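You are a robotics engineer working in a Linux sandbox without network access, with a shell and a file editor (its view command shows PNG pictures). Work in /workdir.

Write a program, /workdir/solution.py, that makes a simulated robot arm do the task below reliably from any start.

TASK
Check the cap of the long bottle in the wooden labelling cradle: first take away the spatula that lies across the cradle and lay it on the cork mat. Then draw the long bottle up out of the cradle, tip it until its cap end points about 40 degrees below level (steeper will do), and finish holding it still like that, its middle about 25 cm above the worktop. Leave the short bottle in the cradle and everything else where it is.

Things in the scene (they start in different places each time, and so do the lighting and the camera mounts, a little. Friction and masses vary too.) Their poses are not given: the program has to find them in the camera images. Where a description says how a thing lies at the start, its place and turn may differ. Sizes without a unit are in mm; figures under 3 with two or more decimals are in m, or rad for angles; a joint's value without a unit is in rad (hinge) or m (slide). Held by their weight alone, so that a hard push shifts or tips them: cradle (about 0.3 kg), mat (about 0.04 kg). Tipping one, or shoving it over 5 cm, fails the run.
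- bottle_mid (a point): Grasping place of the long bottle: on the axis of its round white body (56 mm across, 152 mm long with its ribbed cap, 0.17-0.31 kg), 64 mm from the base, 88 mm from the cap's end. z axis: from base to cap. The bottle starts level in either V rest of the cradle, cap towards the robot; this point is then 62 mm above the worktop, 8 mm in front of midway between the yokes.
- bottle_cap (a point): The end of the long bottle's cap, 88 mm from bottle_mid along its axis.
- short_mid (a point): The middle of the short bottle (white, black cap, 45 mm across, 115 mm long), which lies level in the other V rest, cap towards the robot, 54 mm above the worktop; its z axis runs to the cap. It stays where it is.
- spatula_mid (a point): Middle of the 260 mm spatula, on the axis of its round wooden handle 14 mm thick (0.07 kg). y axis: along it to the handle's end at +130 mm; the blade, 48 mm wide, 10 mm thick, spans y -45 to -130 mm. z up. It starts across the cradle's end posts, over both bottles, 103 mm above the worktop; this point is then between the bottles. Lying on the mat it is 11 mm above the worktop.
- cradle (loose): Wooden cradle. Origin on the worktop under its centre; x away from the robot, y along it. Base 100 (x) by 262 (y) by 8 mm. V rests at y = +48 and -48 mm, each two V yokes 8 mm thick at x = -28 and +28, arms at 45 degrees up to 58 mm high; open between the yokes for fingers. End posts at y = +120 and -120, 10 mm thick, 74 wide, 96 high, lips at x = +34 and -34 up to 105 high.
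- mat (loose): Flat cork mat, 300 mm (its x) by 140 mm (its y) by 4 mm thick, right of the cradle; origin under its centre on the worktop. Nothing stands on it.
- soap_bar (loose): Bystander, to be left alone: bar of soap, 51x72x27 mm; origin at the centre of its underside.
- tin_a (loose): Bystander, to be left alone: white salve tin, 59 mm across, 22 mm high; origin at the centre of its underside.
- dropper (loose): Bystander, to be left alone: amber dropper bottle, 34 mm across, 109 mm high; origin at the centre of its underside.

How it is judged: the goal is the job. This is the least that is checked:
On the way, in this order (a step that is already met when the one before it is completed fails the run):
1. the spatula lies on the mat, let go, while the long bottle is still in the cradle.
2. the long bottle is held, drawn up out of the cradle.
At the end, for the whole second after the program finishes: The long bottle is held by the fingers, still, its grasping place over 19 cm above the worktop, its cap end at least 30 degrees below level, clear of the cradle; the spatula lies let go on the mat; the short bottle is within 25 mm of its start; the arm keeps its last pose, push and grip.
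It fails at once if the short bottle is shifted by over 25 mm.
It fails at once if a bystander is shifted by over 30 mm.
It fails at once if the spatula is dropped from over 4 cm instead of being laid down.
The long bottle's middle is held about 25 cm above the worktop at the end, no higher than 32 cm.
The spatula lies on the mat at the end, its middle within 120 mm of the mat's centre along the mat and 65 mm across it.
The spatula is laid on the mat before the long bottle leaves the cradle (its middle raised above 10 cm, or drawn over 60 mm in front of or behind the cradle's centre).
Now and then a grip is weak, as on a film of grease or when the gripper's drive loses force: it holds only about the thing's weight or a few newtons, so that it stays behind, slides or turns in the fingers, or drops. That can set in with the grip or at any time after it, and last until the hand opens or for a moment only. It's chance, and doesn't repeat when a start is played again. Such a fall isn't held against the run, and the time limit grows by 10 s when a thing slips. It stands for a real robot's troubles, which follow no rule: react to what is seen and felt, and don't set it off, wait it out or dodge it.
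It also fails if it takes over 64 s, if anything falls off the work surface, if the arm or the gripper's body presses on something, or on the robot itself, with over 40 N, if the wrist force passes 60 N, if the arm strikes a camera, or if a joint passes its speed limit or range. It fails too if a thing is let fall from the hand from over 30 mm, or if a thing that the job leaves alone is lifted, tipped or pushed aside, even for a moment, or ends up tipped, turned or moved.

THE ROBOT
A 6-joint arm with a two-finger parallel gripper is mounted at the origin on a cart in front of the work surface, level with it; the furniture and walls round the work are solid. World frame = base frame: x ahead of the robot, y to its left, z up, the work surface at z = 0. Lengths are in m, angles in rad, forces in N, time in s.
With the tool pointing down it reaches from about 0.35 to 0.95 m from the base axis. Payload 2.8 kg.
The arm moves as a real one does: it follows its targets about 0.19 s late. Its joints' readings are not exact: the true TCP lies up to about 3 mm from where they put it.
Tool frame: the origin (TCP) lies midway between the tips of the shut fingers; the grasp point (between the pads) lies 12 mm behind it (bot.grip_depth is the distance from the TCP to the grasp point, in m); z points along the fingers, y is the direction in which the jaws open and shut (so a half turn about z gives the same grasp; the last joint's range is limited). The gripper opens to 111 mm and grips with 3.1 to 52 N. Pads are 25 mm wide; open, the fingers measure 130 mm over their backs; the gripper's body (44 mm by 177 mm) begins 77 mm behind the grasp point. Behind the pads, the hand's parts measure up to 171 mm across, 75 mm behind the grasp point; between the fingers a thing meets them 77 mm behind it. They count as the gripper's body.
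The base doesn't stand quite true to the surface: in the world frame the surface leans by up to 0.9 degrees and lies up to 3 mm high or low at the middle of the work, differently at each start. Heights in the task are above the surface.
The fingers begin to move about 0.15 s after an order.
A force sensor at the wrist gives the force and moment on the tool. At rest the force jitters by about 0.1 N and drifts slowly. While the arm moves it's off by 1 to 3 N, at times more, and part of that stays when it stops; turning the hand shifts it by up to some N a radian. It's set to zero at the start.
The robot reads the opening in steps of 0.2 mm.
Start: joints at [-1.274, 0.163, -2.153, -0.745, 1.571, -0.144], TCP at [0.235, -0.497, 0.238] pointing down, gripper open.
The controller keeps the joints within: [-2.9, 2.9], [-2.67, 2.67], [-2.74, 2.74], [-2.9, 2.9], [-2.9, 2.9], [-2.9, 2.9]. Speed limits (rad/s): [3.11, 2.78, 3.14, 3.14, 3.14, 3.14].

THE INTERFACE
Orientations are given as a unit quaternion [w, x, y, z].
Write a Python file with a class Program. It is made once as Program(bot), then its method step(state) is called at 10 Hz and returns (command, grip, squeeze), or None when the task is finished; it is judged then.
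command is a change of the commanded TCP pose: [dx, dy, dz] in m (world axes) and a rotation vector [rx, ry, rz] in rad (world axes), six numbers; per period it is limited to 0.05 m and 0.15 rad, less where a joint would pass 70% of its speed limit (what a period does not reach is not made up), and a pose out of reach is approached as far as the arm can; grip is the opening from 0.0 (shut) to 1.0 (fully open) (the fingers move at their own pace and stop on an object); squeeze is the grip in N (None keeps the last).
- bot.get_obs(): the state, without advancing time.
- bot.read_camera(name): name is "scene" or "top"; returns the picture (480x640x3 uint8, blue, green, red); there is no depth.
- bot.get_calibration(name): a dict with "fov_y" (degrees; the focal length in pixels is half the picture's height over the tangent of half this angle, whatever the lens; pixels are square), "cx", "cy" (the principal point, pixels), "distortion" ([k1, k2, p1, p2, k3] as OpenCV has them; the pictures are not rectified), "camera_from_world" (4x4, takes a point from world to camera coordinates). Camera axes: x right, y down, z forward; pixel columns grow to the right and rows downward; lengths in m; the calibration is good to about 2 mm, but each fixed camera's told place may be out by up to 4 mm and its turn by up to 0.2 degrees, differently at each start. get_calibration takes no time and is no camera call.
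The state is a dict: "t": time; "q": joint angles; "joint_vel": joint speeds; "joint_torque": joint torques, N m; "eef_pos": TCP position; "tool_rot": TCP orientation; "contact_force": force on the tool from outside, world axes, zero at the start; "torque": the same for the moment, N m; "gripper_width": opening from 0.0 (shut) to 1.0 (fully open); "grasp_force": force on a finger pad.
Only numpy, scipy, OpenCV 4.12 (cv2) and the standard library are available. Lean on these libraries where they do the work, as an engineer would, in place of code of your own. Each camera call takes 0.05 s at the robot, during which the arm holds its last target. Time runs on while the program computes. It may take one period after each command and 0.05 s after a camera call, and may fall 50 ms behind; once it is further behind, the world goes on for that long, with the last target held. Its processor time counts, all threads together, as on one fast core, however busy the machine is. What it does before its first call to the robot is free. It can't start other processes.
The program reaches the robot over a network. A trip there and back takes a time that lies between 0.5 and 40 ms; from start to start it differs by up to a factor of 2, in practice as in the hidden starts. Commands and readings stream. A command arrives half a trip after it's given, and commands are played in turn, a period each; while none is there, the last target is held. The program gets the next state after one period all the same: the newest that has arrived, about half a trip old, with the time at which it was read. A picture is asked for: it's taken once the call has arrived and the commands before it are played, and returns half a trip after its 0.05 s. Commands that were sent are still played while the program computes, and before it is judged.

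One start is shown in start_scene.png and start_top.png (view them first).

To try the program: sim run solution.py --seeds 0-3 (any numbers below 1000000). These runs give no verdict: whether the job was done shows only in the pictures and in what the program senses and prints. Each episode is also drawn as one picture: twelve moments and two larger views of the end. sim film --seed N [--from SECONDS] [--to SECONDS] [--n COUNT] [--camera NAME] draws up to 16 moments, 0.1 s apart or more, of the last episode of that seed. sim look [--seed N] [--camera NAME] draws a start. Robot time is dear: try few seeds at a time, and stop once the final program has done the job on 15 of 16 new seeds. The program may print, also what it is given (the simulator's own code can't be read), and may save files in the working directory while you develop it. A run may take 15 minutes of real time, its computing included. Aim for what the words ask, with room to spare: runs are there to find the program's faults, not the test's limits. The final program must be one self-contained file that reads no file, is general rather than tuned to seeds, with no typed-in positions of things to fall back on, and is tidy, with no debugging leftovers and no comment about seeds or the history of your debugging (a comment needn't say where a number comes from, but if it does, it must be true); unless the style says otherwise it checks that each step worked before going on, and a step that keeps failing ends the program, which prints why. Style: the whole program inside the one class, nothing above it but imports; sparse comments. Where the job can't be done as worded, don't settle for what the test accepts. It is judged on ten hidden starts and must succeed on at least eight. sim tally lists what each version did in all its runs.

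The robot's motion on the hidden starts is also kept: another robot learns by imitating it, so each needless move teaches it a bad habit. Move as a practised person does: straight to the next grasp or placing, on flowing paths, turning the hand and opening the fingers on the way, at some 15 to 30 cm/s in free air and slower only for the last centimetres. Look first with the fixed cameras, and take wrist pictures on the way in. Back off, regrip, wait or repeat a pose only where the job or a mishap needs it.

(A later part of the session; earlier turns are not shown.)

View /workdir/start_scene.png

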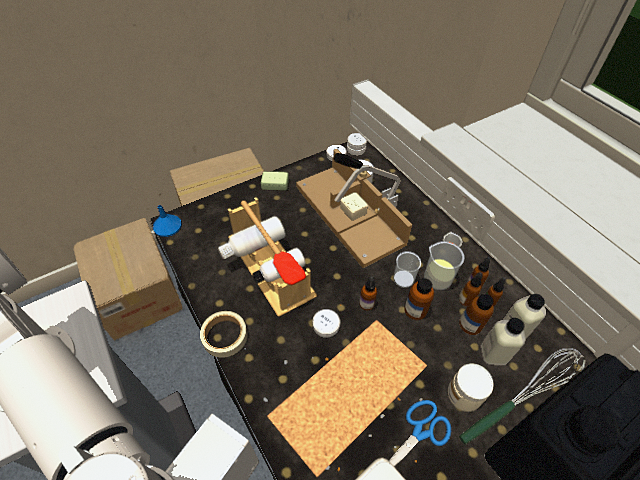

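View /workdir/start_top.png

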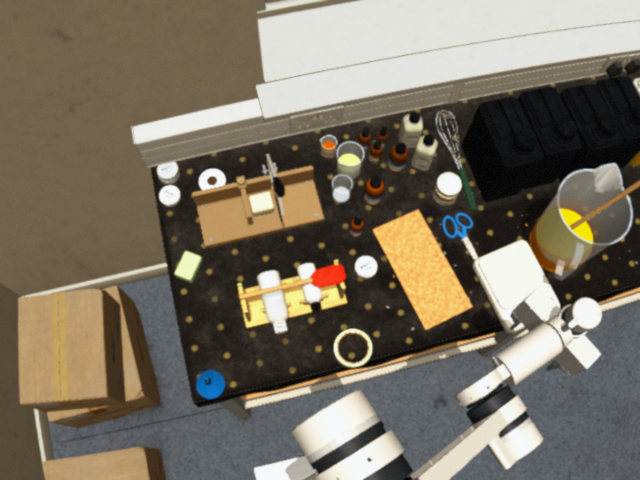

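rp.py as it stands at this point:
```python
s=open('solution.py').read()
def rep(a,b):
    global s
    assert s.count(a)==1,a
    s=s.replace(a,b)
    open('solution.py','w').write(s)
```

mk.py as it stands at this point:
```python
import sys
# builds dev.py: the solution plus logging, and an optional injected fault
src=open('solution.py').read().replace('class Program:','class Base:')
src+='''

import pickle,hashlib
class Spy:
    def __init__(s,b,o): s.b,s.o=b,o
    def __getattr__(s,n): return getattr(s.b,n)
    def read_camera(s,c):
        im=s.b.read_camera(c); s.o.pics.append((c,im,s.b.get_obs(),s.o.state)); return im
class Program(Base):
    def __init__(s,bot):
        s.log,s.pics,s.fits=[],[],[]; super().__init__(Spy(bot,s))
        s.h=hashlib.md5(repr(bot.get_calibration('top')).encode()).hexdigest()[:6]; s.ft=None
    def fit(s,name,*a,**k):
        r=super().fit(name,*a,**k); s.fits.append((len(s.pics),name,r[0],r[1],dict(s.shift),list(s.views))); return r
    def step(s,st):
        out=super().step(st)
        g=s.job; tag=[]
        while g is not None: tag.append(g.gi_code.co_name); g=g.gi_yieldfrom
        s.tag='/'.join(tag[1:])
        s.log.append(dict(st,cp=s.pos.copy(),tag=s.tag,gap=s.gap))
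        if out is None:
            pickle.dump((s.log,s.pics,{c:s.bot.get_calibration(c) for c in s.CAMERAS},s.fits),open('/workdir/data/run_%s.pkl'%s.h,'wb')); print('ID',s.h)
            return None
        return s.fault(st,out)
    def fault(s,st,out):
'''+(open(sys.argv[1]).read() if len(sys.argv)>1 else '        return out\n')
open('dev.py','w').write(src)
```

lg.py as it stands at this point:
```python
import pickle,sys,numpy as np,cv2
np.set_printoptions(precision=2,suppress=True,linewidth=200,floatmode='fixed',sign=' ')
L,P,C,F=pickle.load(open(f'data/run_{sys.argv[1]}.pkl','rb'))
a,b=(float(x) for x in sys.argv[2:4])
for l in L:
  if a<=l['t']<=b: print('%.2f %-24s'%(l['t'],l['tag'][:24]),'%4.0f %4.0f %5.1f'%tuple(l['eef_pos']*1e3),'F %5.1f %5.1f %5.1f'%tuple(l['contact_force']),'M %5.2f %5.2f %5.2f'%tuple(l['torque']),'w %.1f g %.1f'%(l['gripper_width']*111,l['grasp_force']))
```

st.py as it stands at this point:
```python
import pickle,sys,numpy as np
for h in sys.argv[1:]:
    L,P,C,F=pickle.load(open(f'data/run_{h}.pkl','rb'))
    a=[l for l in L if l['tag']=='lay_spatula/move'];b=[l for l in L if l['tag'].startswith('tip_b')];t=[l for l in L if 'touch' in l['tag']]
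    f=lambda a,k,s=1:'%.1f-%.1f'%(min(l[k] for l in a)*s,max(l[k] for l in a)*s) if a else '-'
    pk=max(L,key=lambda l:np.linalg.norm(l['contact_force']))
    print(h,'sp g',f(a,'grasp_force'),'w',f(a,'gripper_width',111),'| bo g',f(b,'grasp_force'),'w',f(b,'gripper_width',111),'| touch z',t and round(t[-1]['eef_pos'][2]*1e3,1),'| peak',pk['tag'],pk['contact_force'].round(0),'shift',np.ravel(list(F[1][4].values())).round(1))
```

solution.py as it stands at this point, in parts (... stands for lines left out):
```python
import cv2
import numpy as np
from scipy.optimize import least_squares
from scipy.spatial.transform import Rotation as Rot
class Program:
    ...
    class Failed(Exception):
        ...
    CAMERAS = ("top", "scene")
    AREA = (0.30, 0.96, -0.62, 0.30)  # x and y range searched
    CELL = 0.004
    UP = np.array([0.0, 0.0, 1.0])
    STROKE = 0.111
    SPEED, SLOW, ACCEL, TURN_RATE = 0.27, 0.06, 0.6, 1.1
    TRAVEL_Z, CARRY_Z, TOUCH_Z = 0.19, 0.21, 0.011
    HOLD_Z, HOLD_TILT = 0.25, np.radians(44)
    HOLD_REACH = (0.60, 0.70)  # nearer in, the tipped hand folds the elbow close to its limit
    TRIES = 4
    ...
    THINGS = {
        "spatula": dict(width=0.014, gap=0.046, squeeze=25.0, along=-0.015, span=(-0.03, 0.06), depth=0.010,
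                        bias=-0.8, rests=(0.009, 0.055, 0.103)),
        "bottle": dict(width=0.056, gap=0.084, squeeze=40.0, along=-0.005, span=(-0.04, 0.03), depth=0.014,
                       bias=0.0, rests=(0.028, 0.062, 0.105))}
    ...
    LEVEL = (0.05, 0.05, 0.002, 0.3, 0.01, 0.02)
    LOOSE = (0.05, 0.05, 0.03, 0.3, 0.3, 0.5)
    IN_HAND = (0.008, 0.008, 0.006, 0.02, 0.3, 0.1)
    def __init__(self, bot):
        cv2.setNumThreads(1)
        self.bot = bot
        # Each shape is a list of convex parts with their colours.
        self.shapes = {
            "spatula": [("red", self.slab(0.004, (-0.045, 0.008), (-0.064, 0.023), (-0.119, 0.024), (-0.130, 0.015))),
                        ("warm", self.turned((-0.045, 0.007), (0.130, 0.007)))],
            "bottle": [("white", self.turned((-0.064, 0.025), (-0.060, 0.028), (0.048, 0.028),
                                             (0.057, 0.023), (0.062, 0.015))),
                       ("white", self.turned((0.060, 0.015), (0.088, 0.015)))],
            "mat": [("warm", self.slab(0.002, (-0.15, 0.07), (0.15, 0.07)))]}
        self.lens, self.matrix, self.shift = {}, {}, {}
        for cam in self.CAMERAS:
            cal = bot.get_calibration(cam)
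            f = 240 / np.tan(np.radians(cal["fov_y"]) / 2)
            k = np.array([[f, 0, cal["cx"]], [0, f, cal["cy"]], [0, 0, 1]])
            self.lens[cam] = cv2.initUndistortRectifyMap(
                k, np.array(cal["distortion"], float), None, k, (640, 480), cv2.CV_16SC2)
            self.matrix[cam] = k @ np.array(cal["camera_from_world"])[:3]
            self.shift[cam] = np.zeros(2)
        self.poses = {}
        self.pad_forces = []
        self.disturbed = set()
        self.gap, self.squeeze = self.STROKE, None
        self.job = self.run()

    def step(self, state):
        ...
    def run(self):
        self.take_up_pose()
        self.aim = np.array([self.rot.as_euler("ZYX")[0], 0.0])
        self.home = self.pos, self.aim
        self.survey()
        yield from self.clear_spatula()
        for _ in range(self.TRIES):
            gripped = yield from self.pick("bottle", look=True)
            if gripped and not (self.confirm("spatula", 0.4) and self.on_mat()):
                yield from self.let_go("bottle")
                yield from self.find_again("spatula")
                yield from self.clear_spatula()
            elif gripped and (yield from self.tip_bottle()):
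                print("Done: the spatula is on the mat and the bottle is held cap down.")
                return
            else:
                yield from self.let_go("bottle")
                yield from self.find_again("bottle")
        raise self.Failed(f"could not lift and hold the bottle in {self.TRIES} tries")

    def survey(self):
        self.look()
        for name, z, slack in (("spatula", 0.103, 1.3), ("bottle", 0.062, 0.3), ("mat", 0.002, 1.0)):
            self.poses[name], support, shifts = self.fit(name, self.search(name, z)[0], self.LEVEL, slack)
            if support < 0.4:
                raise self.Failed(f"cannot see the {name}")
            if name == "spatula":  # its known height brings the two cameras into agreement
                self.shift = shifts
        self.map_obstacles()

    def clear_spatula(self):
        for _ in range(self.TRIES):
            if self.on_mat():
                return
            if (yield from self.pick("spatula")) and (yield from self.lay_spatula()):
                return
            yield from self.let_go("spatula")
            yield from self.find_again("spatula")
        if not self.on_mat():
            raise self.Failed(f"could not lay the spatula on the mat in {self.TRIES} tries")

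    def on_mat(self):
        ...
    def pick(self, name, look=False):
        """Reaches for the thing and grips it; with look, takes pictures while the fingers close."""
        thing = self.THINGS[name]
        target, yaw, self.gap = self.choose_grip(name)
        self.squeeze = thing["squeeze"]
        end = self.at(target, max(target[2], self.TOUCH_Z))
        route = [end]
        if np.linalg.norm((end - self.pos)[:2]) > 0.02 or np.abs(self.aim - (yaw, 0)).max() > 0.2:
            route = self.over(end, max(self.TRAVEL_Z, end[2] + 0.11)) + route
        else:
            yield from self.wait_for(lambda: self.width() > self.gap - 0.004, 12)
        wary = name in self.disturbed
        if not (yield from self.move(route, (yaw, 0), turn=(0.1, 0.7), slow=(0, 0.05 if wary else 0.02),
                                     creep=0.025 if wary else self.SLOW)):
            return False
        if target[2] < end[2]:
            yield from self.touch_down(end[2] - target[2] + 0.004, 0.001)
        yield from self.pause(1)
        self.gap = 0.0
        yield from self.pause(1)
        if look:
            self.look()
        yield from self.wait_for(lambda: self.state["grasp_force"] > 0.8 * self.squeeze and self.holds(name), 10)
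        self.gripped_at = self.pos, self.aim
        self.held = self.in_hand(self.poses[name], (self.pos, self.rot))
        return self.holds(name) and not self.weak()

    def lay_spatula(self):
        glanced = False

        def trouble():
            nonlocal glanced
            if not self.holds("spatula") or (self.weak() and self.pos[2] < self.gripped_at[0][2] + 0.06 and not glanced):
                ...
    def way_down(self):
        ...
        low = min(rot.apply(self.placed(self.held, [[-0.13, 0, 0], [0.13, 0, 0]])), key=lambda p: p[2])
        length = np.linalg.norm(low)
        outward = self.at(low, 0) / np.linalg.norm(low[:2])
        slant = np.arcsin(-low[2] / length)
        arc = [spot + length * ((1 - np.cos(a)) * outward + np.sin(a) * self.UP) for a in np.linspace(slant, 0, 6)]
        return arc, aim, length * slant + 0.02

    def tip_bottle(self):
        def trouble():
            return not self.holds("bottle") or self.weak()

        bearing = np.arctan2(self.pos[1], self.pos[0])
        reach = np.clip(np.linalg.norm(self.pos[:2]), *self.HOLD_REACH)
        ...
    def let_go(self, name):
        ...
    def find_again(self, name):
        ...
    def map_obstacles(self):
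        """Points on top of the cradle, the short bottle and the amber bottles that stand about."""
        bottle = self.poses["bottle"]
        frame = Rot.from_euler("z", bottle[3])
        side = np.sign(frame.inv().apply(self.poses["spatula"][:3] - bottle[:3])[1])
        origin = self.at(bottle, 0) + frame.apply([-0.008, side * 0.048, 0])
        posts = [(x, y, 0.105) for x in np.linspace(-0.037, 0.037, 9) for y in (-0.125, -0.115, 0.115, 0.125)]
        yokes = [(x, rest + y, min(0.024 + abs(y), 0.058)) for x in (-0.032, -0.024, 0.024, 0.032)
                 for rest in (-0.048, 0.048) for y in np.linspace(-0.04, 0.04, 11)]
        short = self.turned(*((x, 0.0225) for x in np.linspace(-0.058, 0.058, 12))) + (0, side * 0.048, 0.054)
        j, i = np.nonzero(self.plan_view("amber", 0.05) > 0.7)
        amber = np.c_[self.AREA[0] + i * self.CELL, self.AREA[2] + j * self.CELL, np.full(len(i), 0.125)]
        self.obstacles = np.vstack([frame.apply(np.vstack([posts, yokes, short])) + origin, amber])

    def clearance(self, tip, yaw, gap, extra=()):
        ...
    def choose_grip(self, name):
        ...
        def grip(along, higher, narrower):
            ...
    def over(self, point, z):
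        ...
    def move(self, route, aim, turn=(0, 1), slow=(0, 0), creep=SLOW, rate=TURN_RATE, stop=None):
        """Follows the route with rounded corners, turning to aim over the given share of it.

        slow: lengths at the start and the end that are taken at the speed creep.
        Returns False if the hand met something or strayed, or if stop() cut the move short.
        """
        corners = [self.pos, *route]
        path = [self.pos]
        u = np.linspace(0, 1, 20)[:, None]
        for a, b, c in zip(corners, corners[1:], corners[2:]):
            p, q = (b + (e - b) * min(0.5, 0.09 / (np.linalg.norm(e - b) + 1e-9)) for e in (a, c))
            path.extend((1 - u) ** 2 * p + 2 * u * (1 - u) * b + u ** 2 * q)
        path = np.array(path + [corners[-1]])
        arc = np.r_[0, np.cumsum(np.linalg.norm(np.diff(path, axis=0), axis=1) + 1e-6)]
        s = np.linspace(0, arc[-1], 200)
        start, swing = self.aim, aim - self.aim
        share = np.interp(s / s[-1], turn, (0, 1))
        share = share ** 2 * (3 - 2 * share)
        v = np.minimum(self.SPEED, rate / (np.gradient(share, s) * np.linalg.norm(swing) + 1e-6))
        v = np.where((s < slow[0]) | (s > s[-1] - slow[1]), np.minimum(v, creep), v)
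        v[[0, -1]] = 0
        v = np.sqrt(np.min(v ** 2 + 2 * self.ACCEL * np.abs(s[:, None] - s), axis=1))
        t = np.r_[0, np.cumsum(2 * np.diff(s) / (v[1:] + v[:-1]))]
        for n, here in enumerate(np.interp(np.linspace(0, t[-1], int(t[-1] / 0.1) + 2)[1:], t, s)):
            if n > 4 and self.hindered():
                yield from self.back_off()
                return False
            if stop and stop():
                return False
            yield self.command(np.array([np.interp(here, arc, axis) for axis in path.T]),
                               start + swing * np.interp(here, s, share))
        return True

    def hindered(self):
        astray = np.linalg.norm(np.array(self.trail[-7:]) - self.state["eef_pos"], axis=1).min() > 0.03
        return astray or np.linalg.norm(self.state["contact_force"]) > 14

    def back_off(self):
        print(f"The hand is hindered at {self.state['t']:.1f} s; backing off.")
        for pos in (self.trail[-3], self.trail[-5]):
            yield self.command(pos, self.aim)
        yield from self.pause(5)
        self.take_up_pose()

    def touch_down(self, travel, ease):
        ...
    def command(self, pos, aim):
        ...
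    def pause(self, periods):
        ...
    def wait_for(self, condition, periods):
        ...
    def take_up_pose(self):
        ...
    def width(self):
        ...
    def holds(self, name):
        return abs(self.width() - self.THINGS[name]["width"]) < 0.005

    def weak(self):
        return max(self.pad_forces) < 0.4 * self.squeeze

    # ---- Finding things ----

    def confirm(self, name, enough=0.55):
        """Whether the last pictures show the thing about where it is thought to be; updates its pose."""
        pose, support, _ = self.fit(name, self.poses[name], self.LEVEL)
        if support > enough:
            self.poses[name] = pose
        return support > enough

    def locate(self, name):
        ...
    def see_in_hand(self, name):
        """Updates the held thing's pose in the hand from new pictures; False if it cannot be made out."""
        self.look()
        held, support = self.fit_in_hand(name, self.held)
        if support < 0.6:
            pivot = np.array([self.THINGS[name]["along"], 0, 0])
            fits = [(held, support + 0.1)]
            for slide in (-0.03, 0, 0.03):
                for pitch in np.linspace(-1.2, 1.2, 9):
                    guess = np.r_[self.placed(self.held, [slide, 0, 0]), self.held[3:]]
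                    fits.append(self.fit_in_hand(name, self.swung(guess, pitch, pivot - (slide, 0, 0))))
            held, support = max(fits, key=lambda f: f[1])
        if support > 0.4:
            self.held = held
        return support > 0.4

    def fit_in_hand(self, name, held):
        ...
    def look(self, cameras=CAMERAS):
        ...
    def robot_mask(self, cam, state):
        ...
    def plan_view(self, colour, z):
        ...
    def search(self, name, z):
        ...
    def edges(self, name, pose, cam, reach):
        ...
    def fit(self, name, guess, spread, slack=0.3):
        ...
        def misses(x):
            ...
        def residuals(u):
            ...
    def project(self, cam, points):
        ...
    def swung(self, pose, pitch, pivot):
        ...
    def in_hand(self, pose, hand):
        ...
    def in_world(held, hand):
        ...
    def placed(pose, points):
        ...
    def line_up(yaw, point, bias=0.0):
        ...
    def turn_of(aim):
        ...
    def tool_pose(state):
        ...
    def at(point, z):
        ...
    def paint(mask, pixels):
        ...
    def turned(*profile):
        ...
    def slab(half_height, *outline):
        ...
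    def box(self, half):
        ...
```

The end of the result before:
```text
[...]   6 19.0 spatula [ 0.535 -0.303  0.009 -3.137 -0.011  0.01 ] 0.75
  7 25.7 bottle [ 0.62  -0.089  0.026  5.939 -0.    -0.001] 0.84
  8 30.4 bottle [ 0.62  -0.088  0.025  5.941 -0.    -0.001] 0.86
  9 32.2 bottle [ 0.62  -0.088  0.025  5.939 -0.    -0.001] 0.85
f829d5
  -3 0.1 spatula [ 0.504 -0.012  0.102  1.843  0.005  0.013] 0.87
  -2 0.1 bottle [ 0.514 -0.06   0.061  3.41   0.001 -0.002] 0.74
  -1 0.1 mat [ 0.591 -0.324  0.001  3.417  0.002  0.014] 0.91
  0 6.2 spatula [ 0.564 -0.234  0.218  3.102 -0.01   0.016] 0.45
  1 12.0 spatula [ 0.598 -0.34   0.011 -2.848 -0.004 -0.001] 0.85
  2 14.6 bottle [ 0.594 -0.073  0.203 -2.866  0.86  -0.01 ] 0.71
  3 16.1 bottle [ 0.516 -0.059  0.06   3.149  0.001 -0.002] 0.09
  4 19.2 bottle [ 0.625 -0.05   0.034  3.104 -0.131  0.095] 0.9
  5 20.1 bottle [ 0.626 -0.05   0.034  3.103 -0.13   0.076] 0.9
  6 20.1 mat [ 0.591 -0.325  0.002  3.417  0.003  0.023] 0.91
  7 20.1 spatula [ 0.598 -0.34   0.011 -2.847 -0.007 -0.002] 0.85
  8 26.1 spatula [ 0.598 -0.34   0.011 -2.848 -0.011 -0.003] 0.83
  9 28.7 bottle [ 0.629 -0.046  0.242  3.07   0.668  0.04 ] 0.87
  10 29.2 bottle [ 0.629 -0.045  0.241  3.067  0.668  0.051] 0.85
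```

```bash
cd /workdir; python3 - <<'E'
from rp import rep
rep('''        j, i = np.nonzero(self.plan_view("amber", 0.05) > 0.7)
        amber = np.c_[self.AREA[0] + i * self.CELL, self.AREA[2] + j * self.CELL, np.full(len(i), 0.125)]
        self.obstacles = np.vstack([frame.apply(np.vstack([posts, yokes, short])) + origin, amber])
''','''        clutter = []
        for colour, z, top in (("amber", 0.05, 0.125), ("white", 0.02, 0.028)):
            j, i = np.nonzero(self.plan_view(colour, z) > 0.6)
            points = np.c_[self.AREA[0] + i * self.CELL, self.AREA[2] + j * self.CELL, np.full(len(i), top)]
            clutter.append(points[np.any(np.abs(frame.inv().apply(points - origin)[:, :2]) > (0.1, 0.14), axis=1)])
        self.obstacles = np.vstack([frame.apply(np.vstack([posts, yokes, short])) + origin, *clutter])
''')
rep('''the short bottle and the amber bottles that stand about.''','''the short bottle, and the amber bottles and pale things that stand about.''')
rep('''                                     creep=0.025 if wary else self.SLOW)):
            return False
''','''                                     creep=0.025 if wary else self.SLOW)):
            fingertips = [self.pos + self.rot.apply([0, side * (self.gap / 2 + 0.005), 0]) for side in (-1, 1)]
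            self.obstacles = np.vstack([self.obstacles, fingertips])
            self.disturbed.add(name)
            return False
''')
rep('''if n > 4 and self.hindered():''','''if (n > 4 or route[0][2] < corners[0][2]) and self.hindered():  # a lift may start under load''')
rep('''["contact_force"]) > 14''','''["contact_force"]) > 11''')
rep('''        for pos in (self.trail[-3], self.trail[-5]):
            yield self.command(pos, self.aim)
''','''        for pos in (self.trail[-4:][0], self.trail[-6:][0]):
            yield self.command(pos + 0.003 * self.UP, self.aim)
''')
rep('''            pivot = np.array([self.THINGS[name]["along"], 0, 0])
''','''            grasp_point = np.array([0, 0, -self.THINGS[name]["depth"]])
''')
rep('''                    fits.append(self.fit_in_hand(name, self.swung(guess, pitch, pivot - (slide, 0, 0))))''',
'''                    pivot = Rot.from_euler("ZYX", guess[3:]).inv().apply(grasp_point - guess[:3])
                    fits.append(self.fit_in_hand(name, self.swung(guess, pitch, pivot)))''')
rep('''        self.look()
        if self.confirm(name):
            return
''','''        self.mishaps.append(name)
        self.look()
        if self.mishaps.count(name) != 3 and self.confirm(name):  # a third mishap calls for a clear view
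            return
''')
rep('''        self.disturbed = set()
''','''        self.mishaps = []
        self.disturbed = set()
''')
rep('TRIES = 4','TRIES = 5')
rep('enough=0.55','enough=0.6')
E
cat > f2.txt <<'E'
        kind={'9e06d1':'b1','a42e87':'st','ae07a6':'bs','59bc5f':'bw'}.get(s.h)
        z,y=st['eef_pos'][2],st['eef_pos'][1]
        if kind=='st':
            s.THINGS['spatula']['along']=.085 if st['t']<7 else -.015
            if 'lay_spatula' in s.tag and st['t']<6.3:
                s.pad_forces[-1]=25; return out[0],out[1],3.1
            return out
        hit={'b1':'tip_bottle' in s.tag and z>.16,'bs':'tip_bottle' in s.tag and z>.22,'bw':'tip_bottle' in s.tag and z>.2}[kind]
        if hit and s.ft is None: s.ft=st['t']; print('FAULT',kind,st['t'])
        if s.ft is None: return out
        if kind=='bw':
            if out[1]>0: s.ft=-99
            return out[0],out[1],(3.1 if s.ft>0 else out[2])
        if kind=='bs' and st['t']<s.ft+.05: return out[0],.0555/.111,3.1
        if kind=='b1' and st['t']<s.ft+.25: return out[0],.06/.111,out[2]
        return out
E
python3 mk.py f2.txt; sim run dev.py --seeds 2,4,5,6; cat > ft.py <<'E'
import pickle,numpy as np,sys
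np.set_printoptions(precision=3,suppress=True,linewidth=200)
for h in sys.argv[1:]:
    L,P,C,F=pickle.load(open(f'data/run_{h}.pkl','rb'));best={}
    for f in F:
        k=(f[0],f[1])
        if k not in best or f[3]>best[k][3]: best[k]=f
    print(h)
    for i,f in list(enumerate(best.values()))[3:]: print(' ',i-3,'%.1f'%P[f[0]-1][2]['t'],f[1],f[2],round(f[3],2))
E
python3 ft.py 9e06d1 a42e87 ae07a6 59bc5f
```

```text
seed 2: ran (33.89 s, 1.6 s of it while the program computed)
  peaks (forces smoothed over 0.04 s; joint_speed as a share of its limit): {'wrist_N': 26.31, 'joint_speed': 0.52}
  printed:
    FAULT b1 13.4333
    The bottle is not where it should be at 14.4 s; looking again.
    The hand is hindered at 24.1 s; backing off.
    The bottle is not where it should be at 25.2 s; looking again.
    Done: the spatula is on the mat and the bottle is held cap down.
    ID 9e06d1
seed 4: ran (16.88 s, 0.34 s of it while the program computed)
  peaks (forces smoothed over 0.04 s; joint_speed as a share of its limit): {'wrist_N': 20.48, 'joint_speed': 0.43}
  printed:
    Done: the spatula is on the mat and the bottle is held cap down.
    ID a42e87
seed 5: ran (17.27 s, 0.33 s of it while the program computed)
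  peaks (forces smoothed over 0.04 s; joint_speed as a share of its limit): {'wrist_N': 9.34, 'joint_speed': 0.43}
  printed:
    FAULT bs 14.725
    Done: the spatula is on the mat and the bottle is held cap down.
    ID ae07a6
seed 6: stopped at 15.97 s: the arm or the gripper's body pressed on something with over 40 N (gripper body/arm wrist3 on long_bottle_c0) (15.97 s, 0.31 s of it while the program computed)
  peaks (forces smoothed over 0.04 s; joint_speed as a share of its limit): {'wrist_N': 44.71, 'joint_speed': 0.63}
  printed:
    FAULT bw 13.8
    The hand is hindered at 15.9 s; backing off.
seed 2 drawn, picture: /workdir/pics/film_46_2.png
seed 4 drawn, picture: /workdir/pics/film_46_4.png
seed 5 drawn, picture: /workdir/pics/film_46_5.png
seed 6 drawn, picture: /workdir/pics/film_46_6.png
4 run
9e06d1
  0 6.3 spatula [ 0.524 -0.205  0.217  2.725 -0.079  0.114] 0.88
  1 12.1 spatula [ 0.534 -0.305  0.01  -3.108 -0.006  0.005] 0.77
  2 14.6 bottle [0.518 0.045 0.061 2.954 0.003 0.005] 0.0
  3 17.8 bottle [ 0.626 -0.083  0.027  6.104  0.    -0.   ] 0.9
  4 18.6 bottle [ 0.627 -0.082  0.025 -0.18   0.    -0.077] 0.9
  5 18.6 mat [ 0.527 -0.309  0.     0.021 -0.003 -0.022] 0.9
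  6 18.6 spatula [ 0.535 -0.304  0.009 -3.125 -0.011  0.01 ] 0.77
  7 25.4 bottle [ 0.627 -0.081  0.026  6.11   0.001 -0.   ] 0.82
  8 29.3 spatula [ 0.535 -0.306  0.009 -3.105 -0.015  0.015] 0.79
  9 32.0 bottle [ 0.588 -0.072  0.25  -0.177  0.966  0.017] 0.8
  10 32.5 bottle [ 0.588 -0.072  0.25  -0.183  0.966  0.024] 0.8
a42e87
  0 6.5 spatula [ 0.526 -0.235  0.22   2.774  0.023  0.167] 0.71
  1 12.4 spatula [ 0.525 -0.338  0.01   3.135 -0.005  0.002] 0.74
  2 15.0 bottle [0.596 0.048 0.251 2.955 0.785 0.052] 0.82
  3 15.4 bottle [0.597 0.048 0.252 2.952 0.784 0.002] 0.84
ae07a6
  0 6.6 spatula [ 0.562 -0.236  0.219  3.104 -0.11   0.028] 0.62
  1 12.8 spatula [ 0.578 -0.354  0.009 -2.871 -0.008 -0.001] 0.58
  2 15.4 bottle [ 0.593  0.087  0.247 -3.069  0.931  0.08 ] 0.75
  3 15.8 bottle [ 0.594  0.088  0.245 -3.071  0.927  0.017] 0.76
59bc5f
```

```bash
cd /workdir; sim film --seed 6 --from 13.6 --to 16 --n 12; python3 lg.py a42e87 3.8 6; python3 lg.py ae07a6 14.5 15.5; python3 lg.py 9e06d1 23.9 30
```

View /workdir/pics/film_46_6.png

```text
picture: /workdir/pics/part_1_6.png
3.80 clear_spatula/pick/wait_  544  -23  95.2 F   0.1   0.2  -0.1 M  0.01 -0.01 -0.00 w 46.0 g 0.0
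3.90 clear_spatula/pick/wait_  544  -23  93.8 F  -0.1   0.5  -0.3 M  0.03 -0.01  0.01 w 45.8 g 0.0
4.00 clear_spatula/pick/wait_  544  -23  94.1 F   0.2   0.1  -0.0 M  0.02 -0.01  0.00 w 37.6 g 0.0
4.10 clear_spatula/pick/wait_  544  -23  94.1 F   0.1   0.5  -0.1 M  0.01 -0.00 -0.00 w 25.6 g 0.0
4.20 clear_spatula/pick/wait_  544  -23  94.2 F  -0.8   0.8   0.8 M  0.06  0.19 -0.01 w 13.5 g 1.4
4.30 clear_spatula/lay_spatul  544  -23  94.1 F  -1.7   0.7   6.0 M  0.08  0.33  0.00 w 13.0 g 25.0
4.40 clear_spatula/lay_spatul  544  -23  93.9 F   0.2   0.3   6.4 M  0.03  0.01  0.01 w 13.5 g 3.1
4.50 clear_spatula/lay_spatul  544  -23  93.9 F   0.7   0.3   5.7 M -0.00 -0.12 -0.01 w 13.5 g 3.1
4.60 clear_spatula/lay_spatul  544  -23  93.9 F   1.0   0.3   1.1 M -0.02 -0.17  0.01 w 13.5 g 3.1
4.70 clear_spatula/lay_spatul  541  -23  96.8 F   0.8  -0.0  -1.6 M  0.01 -0.01  0.00 w 13.5 g 3.1
4.80 clear_spatula/lay_spatul  539  -22 107.4 F   0.5  -0.5  -0.0 M  0.01  0.02 -0.01 w 13.5 g 3.1
4.90 clear_spatula/lay_spatul  539  -22 123.3 F   1.1   0.7  -1.4 M  0.02 -0.04  0.01 w 13.5 g 3.1
5.00 clear_spatula/lay_spatul  539  -23 144.3 F   0.2   1.8  -0.9 M  0.09 -0.03 -0.00 w 13.5 g 3.1
5.10 clear_spatula/lay_spatul  540  -29 167.9 F   1.0   3.1  -1.6 M  0.09 -0.03 -0.01 w 13.5 g 3.1
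5.20 clear_spatula/lay_spatul  541  -44 188.1 F  -0.0   0.6  -1.8 M  0.05 -0.03  0.00 w 13.5 g 3.1
5.30 clear_spatula/lay_spatul  541  -64 200.1 F   0.0   1.3   0.2 M  0.03 -0.01  0.01 w 13.5 g 3.1
5.40 clear_spatula/lay_spatul  540  -84 204.8 F  -0.7  -0.2  -1.1 M  0.00 -0.00 -0.03 w 13.5 g 3.1
5.50 clear_spatula/lay_spatul  539 -102 206.8 F   0.3   0.3  -1.6 M  0.02 -0.00 -0.01 w 13.5 g 3.1
5.60 clear_spatula/lay_spatul  539 -118 209.5 F   1.4   1.0  -0.5 M  0.03  0.02 -0.01 w 13.5 g 3.1
5.70 clear_spatula/lay_spatul  539 -134 211.5 F   1.3  -0.8   1.6 M  0.02 -0.02 -0.01 w 13.5 g 3.1
5.80 clear_spatula/lay_spatul  538 -149 211.6 F   1.2   0.2   1.3 M  0.03 -0.01 -0.01 w 13.5 g 3.1
5.90 clear_spatula/lay_spatul  538 -163 211.3 F  -0.8  -1.0  -0.7 M  0.02  0.02 -0.00 w 13.5 g 3.1
6.00 clear_spatula/lay_spatul  538 -177 211.3 F  -0.1  -1.4  -0.8 M  0.01 -0.01  0.01 w 13.5 g 3.1
14.53 tip_bottle/move           551   83 209.5 F  -0.2   0.2  -1.4 M -0.07  0.48 -0.00 w 55.0 g 40.0
14.62 tip_bottle/move           557   84 214.3 F  -0.0  -0.3  -2.1 M -0.05  0.65  0.01 w 55.0 g 40.0
14.72 tip_bottle/move           568   85 220.6 F   1.0   1.6  -1.0 M -0.07  0.64  0.02 w 55.0 g 40.0
14.82 tip_bottle/move           580   85 226.0 F  -0.5  -1.1  -2.0 M -0.06  0.70  0.04 w 55.5 g 3.1
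14.93 tip_bottle/wait_for/paus  591   86 231.4 F   0.8  -1.3  -3.1 M -0.11  0.74  0.02 w 55.3 g 13.8
15.03 tip_bottle/wait_for/paus  600   86 238.8 F   1.2   1.1  -3.0 M -0.04  0.59  0.02 w 55.0 g 23.2
15.12 tip_bottle/wait_for/paus  604   86 242.7 F  -0.3  -0.3  -2.3 M -0.10  0.73  0.02 w 55.0 g 40.0
15.22 tip_bottle/wait_for/paus  606   86 244.2 F  -1.0  -0.5  -2.2 M -0.08  0.76  0.03 w 55.0 g 40.0
15.48 tip_bottle/wait_for/paus  607   86 245.4 F  -0.4   0.0  -2.7 M -0.11  0.78  0.01 w 55.0 g 40.0
23.99 pick/move                 607  -81  21.2 F  -0.4  -0.2   0.0 M -0.01 -0.02 -0.01 w 84.0 g 0.0
24.09 pick/move/back_off        608  -82  20.2 F  -2.8   1.8  15.0 M -0.40  0.63 -0.16 w 84.0 g 7.4
24.19 pick/move/back_off        610  -82  19.9 F  -4.3   2.1  26.9 M -0.72  1.03 -0.26 w 84.0 g 13.2
24.29 pick/move/back_off/pause  610  -82  20.0 F  -3.5   1.9  21.6 M -0.69  0.75 -0.19 w 84.0 g 10.8
24.39 pick/move/back_off/pause  609  -82  20.8 F  -0.1  -0.1  -0.5 M  0.00  0.00 -0.00 w 84.0 g 0.0
24.49 pick/move/back_off/pause  610  -82  25.0 F   0.5  -0.7   0.6 M  0.00  0.01 -0.02 w 84.0 g 0.0
24.59 pick/move/back_off/pause  611  -82  29.1 F   0.7  -0.1   0.1 M  0.02 -0.01  0.01 w 84.0 g 0.0
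24.69 pick/move/back_off/pause  610  -82  29.9 F  -0.0  -0.7  -0.2 M  0.01  0.00  0.01 w 84.0 g 0.0
24.79 let_go/pause              608  -82  29.3 F   0.0  -0.2  -0.3 M  0.01  0.01 -0.01 w 84.0 g 0.0
24.89 let_go/pause              608  -81  29.0 F   0.3  -0.3   0.0 M -0.00  0.02  0.00 w 84.0 g 0.0
24.99 let_go/pause              608  -81  29.1 F   0.1   0.4   0.0 M  0.01 -0.01  0.01 w 84.0 g 0.0
25.09 let_go/pause              608  -81  29.2 F  -0.0  -0.6  -0.1 M  0.01 -0.00 -0.00 w 84.0 g 0.0
25.19 pick/move                 608  -80  29.3 F   0.2  -0.0  -0.3 M -0.00 -0.01 -0.00 w 84.0 g 0.0
25.46 pick/move                 607  -80  29.2 F   0.1  -0.2  -0.2 M  0.01 -0.01 -0.00 w 84.0 g 0.0
25.56 pick/move                 607  -80  29.6 F   0.1  -0.6   0.1 M -0.02 -0.02 -0.01 w 84.0 g 0.0
25.66 pick/move                 607  -80  32.3 F   0.2  -0.2   0.2 M  0.00  0.02 -0.01 w 84.0 g 0.0
25.76 pick/move                 606  -80  40.4 F   1.6  -1.1  -0.3 M  0.01 -0.01 -0.01 w 84.0 g 0.0
25.86 pick/move                 607  -80  54.6 F   0.1  -0.9  -1.0 M  0.01 -0.00 -0.01 w 84.0 g 0.0
25.96 pick/move                 607  -80  73.7 F   0.3  -1.0  -0.1 M  0.01 -0.01  0.00 w 84.0 g 0.0
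26.06 pick/move                 605  -80  95.9 F  -1.7   0.7   0.0 M -0.00 -0.01 -0.01 w 84.0 g 0.0
26.16 pick/move                 603  -79 120.4 F  -0.6   0.0  -2.1 M -0.01 -0.00  0.01 w 84.0 g 0.0
26.26 pick/move                 602  -79 146.9 F  -1.3  -1.1  -0.0 M -0.01 -0.02 -0.00 w 84.0 g 0.0
26.36 pick/move                 600  -78 170.4 F   0.5   0.2   0.1 M  0.00 -0.03 -0.01 w 84.0 g 0.0
26.46 pick/move                 596  -77 176.1 F   0.4  -0.8   0.9 M  0.03 -0.00 -0.01 w 84.0 g 0.0
26.56 pick/move                 591  -76 161.5 F  -0.2  -0.2   0.8 M  0.01  0.01  0.00 w 84.0 g 0.0
26.66 pick/move                 589  -75 136.6 F   1.3   1.8   0.8 M  0.01  0.02 -0.01 w 84.0 g 0.0
26.76 pick/move                 587  -75 110.5 F   0.5  -0.5  -0.4 M -0.02  0.02 -0.00 w 84.0 g 0.0
26.86 pick/move                 585  -74  89.5 F  -0.3  -0.6  -1.1 M -0.02 -0.01 -0.01 w 84.0 g 0.0
26.96 pick/move                 585  -74  74.9 F  -1.0  -0.7  -1.6 M  0.01 -0.00 -0.00 w 84.0 g 0.0
27.06 pick/move                 585  -74  66.4 F   0.0   0.9  -0.4 M  0.00 -0.01 -0.01 w 84.0 g 0.0
27.16 pick/move                 586  -75  62.0 F   0.6   0.1  -0.1 M  0.01 -0.01 -0.01 w 84.0 g 0.0
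27.26 pick/move                 586  -75  58.9 F  -0.2   0.5  -0.1 M -0.00 -0.01 -0.00 w 84.0 g 0.0
27.36 pick/move                 586  -75  55.9 F  -0.3   0.8  -0.5 M -0.00 -0.01  0.00 w 84.0 g 0.0
27.46 pick/move                 586  -75  52.7 F  -0.4  -0.4  -0.6 M  0.01 -0.00  0.02 w 84.0 g 0.0
27.56 pick/move                 586  -74  49.6 F  -0.3  -0.8  -0.2 M -0.00 -0.00  0.00 w 84.0 g 0.0
27.66 pick/move                 585  -73  46.8 F  -0.3  -0.4   0.1 M -0.00  0.00  0.01 w 84.0 g 0.0
27.76 pick/move                 585  -73  44.1 F  -0.0   0.5   0.2 M -0.00 -0.02 -0.01 w 84.0 g 0.0
27.86 pick/move                 585  -73  41.5 F  -0.5  -0.0  -0.2 M  0.00 -0.00 -0.00 w 84.0 g 0.0
27.96 pick/move                 585  -73  38.9 F   0.3   0.3  -0.4 M -0.01 -0.02 -0.01 w 84.0 g 0.0
28.06 pick/move                 584  -73  36.2 F  -0.1  -0.6  -0.2 M  0.00 -0.01 -0.02 w 84.0 g 0.0
28.16 pick/move                 584  -73  33.6 F  -0.5  -0.6  -0.4 M  0.00  0.00 -0.01 w 84.0 g 0.0
28.26 pick/move                 585  -73  31.6 F   0.4  -0.3   0.2 M -0.01  0.02 -0.01 w 84.0 g 0.0
28.36 pick/move                 586  -73  29.5 F   0.0  -0.2   0.6 M -0.01 -0.01 -0.01 w 84.0 g 0.0
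28.46 pick/move                 586  -73  27.2 F   0.7  -0.0   0.1 M -0.00 -0.01  0.00 w 84.0 g 0.0
28.56 pick/move                 586  -73  24.9 F   0.5  -0.2   0.3 M -0.00 -0.00  0.03 w 84.0 g 0.0
28.66 pick/move                 586  -73  22.4 F   0.9  -0.6  -0.1 M  0.01  0.02  0.01 w 84.0 g 0.0
28.76 pick/move                 586  -73  20.0 F   0.3   0.2  -0.1 M -0.00  0.00  0.01 w 84.0 g 0.0
28.86 pick/move                 586  -73  17.6 F   0.3   0.3   0.2 M -0.01  0.02  0.00 w 84.0 g 0.0
28.96 pick/pause                586  -73  15.2 F  -0.2  -0.1   0.3 M -0.02  0.00  0.00 w 84.0 g 0.0
29.06 pick/pause                586  -73  13.2 F   0.2  -0.6   0.0 M -0.01  0.01  0.00 w 84.0 g 0.0
29.16 pick/wait_for/pause       586  -73  12.0 F   0.3  -0.2   0.0 M -0.00 -0.01  0.00 w 84.0 g 0.0
29.43 pick/wait_for/pause       586  -73  12.0 F  -0.4  -1.0   0.5 M -0.12  0.10 -0.02 w 66.8 g 0.3
29.52 tip_bottle/move           586  -73  11.9 F  -2.6   0.3   1.9 M  0.10  0.46  0.02 w 55.7 g 39.1
29.62 tip_bottle/move           586  -73  12.0 F  -2.5   0.1   1.6 M  0.11  0.45  0.05 w 55.7 g 39.0
29.73 tip_bottle/move           586  -73  12.0 F  -2.7   0.3   1.9 M  0.11  0.44  0.06 w 55.7 g 39.0
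29.82 tip_bottle/move           586  -73  12.6 F  -1.9   0.1  -2.7 M  0.06  0.35 -0.02 w 55.7 g 39.1
29.93 tip_bottle/move           586  -73  17.5 F  -5.2  -1.5  -4.3 M  0.13  1.01 -0.03 w 55.7 g 39.1
```

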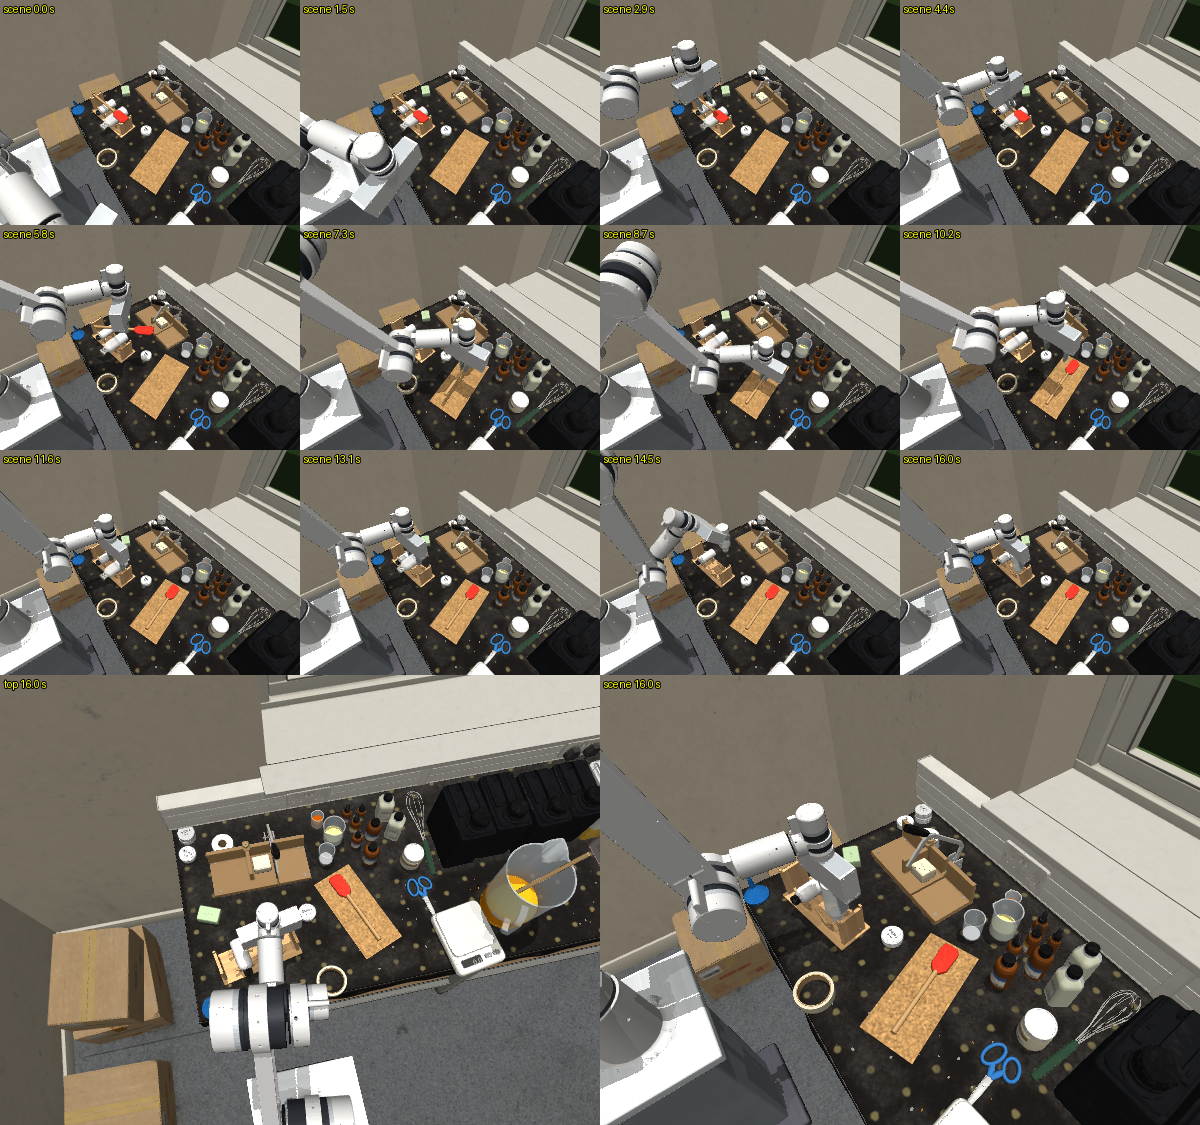

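View /workdir/pics/part_1_6.png

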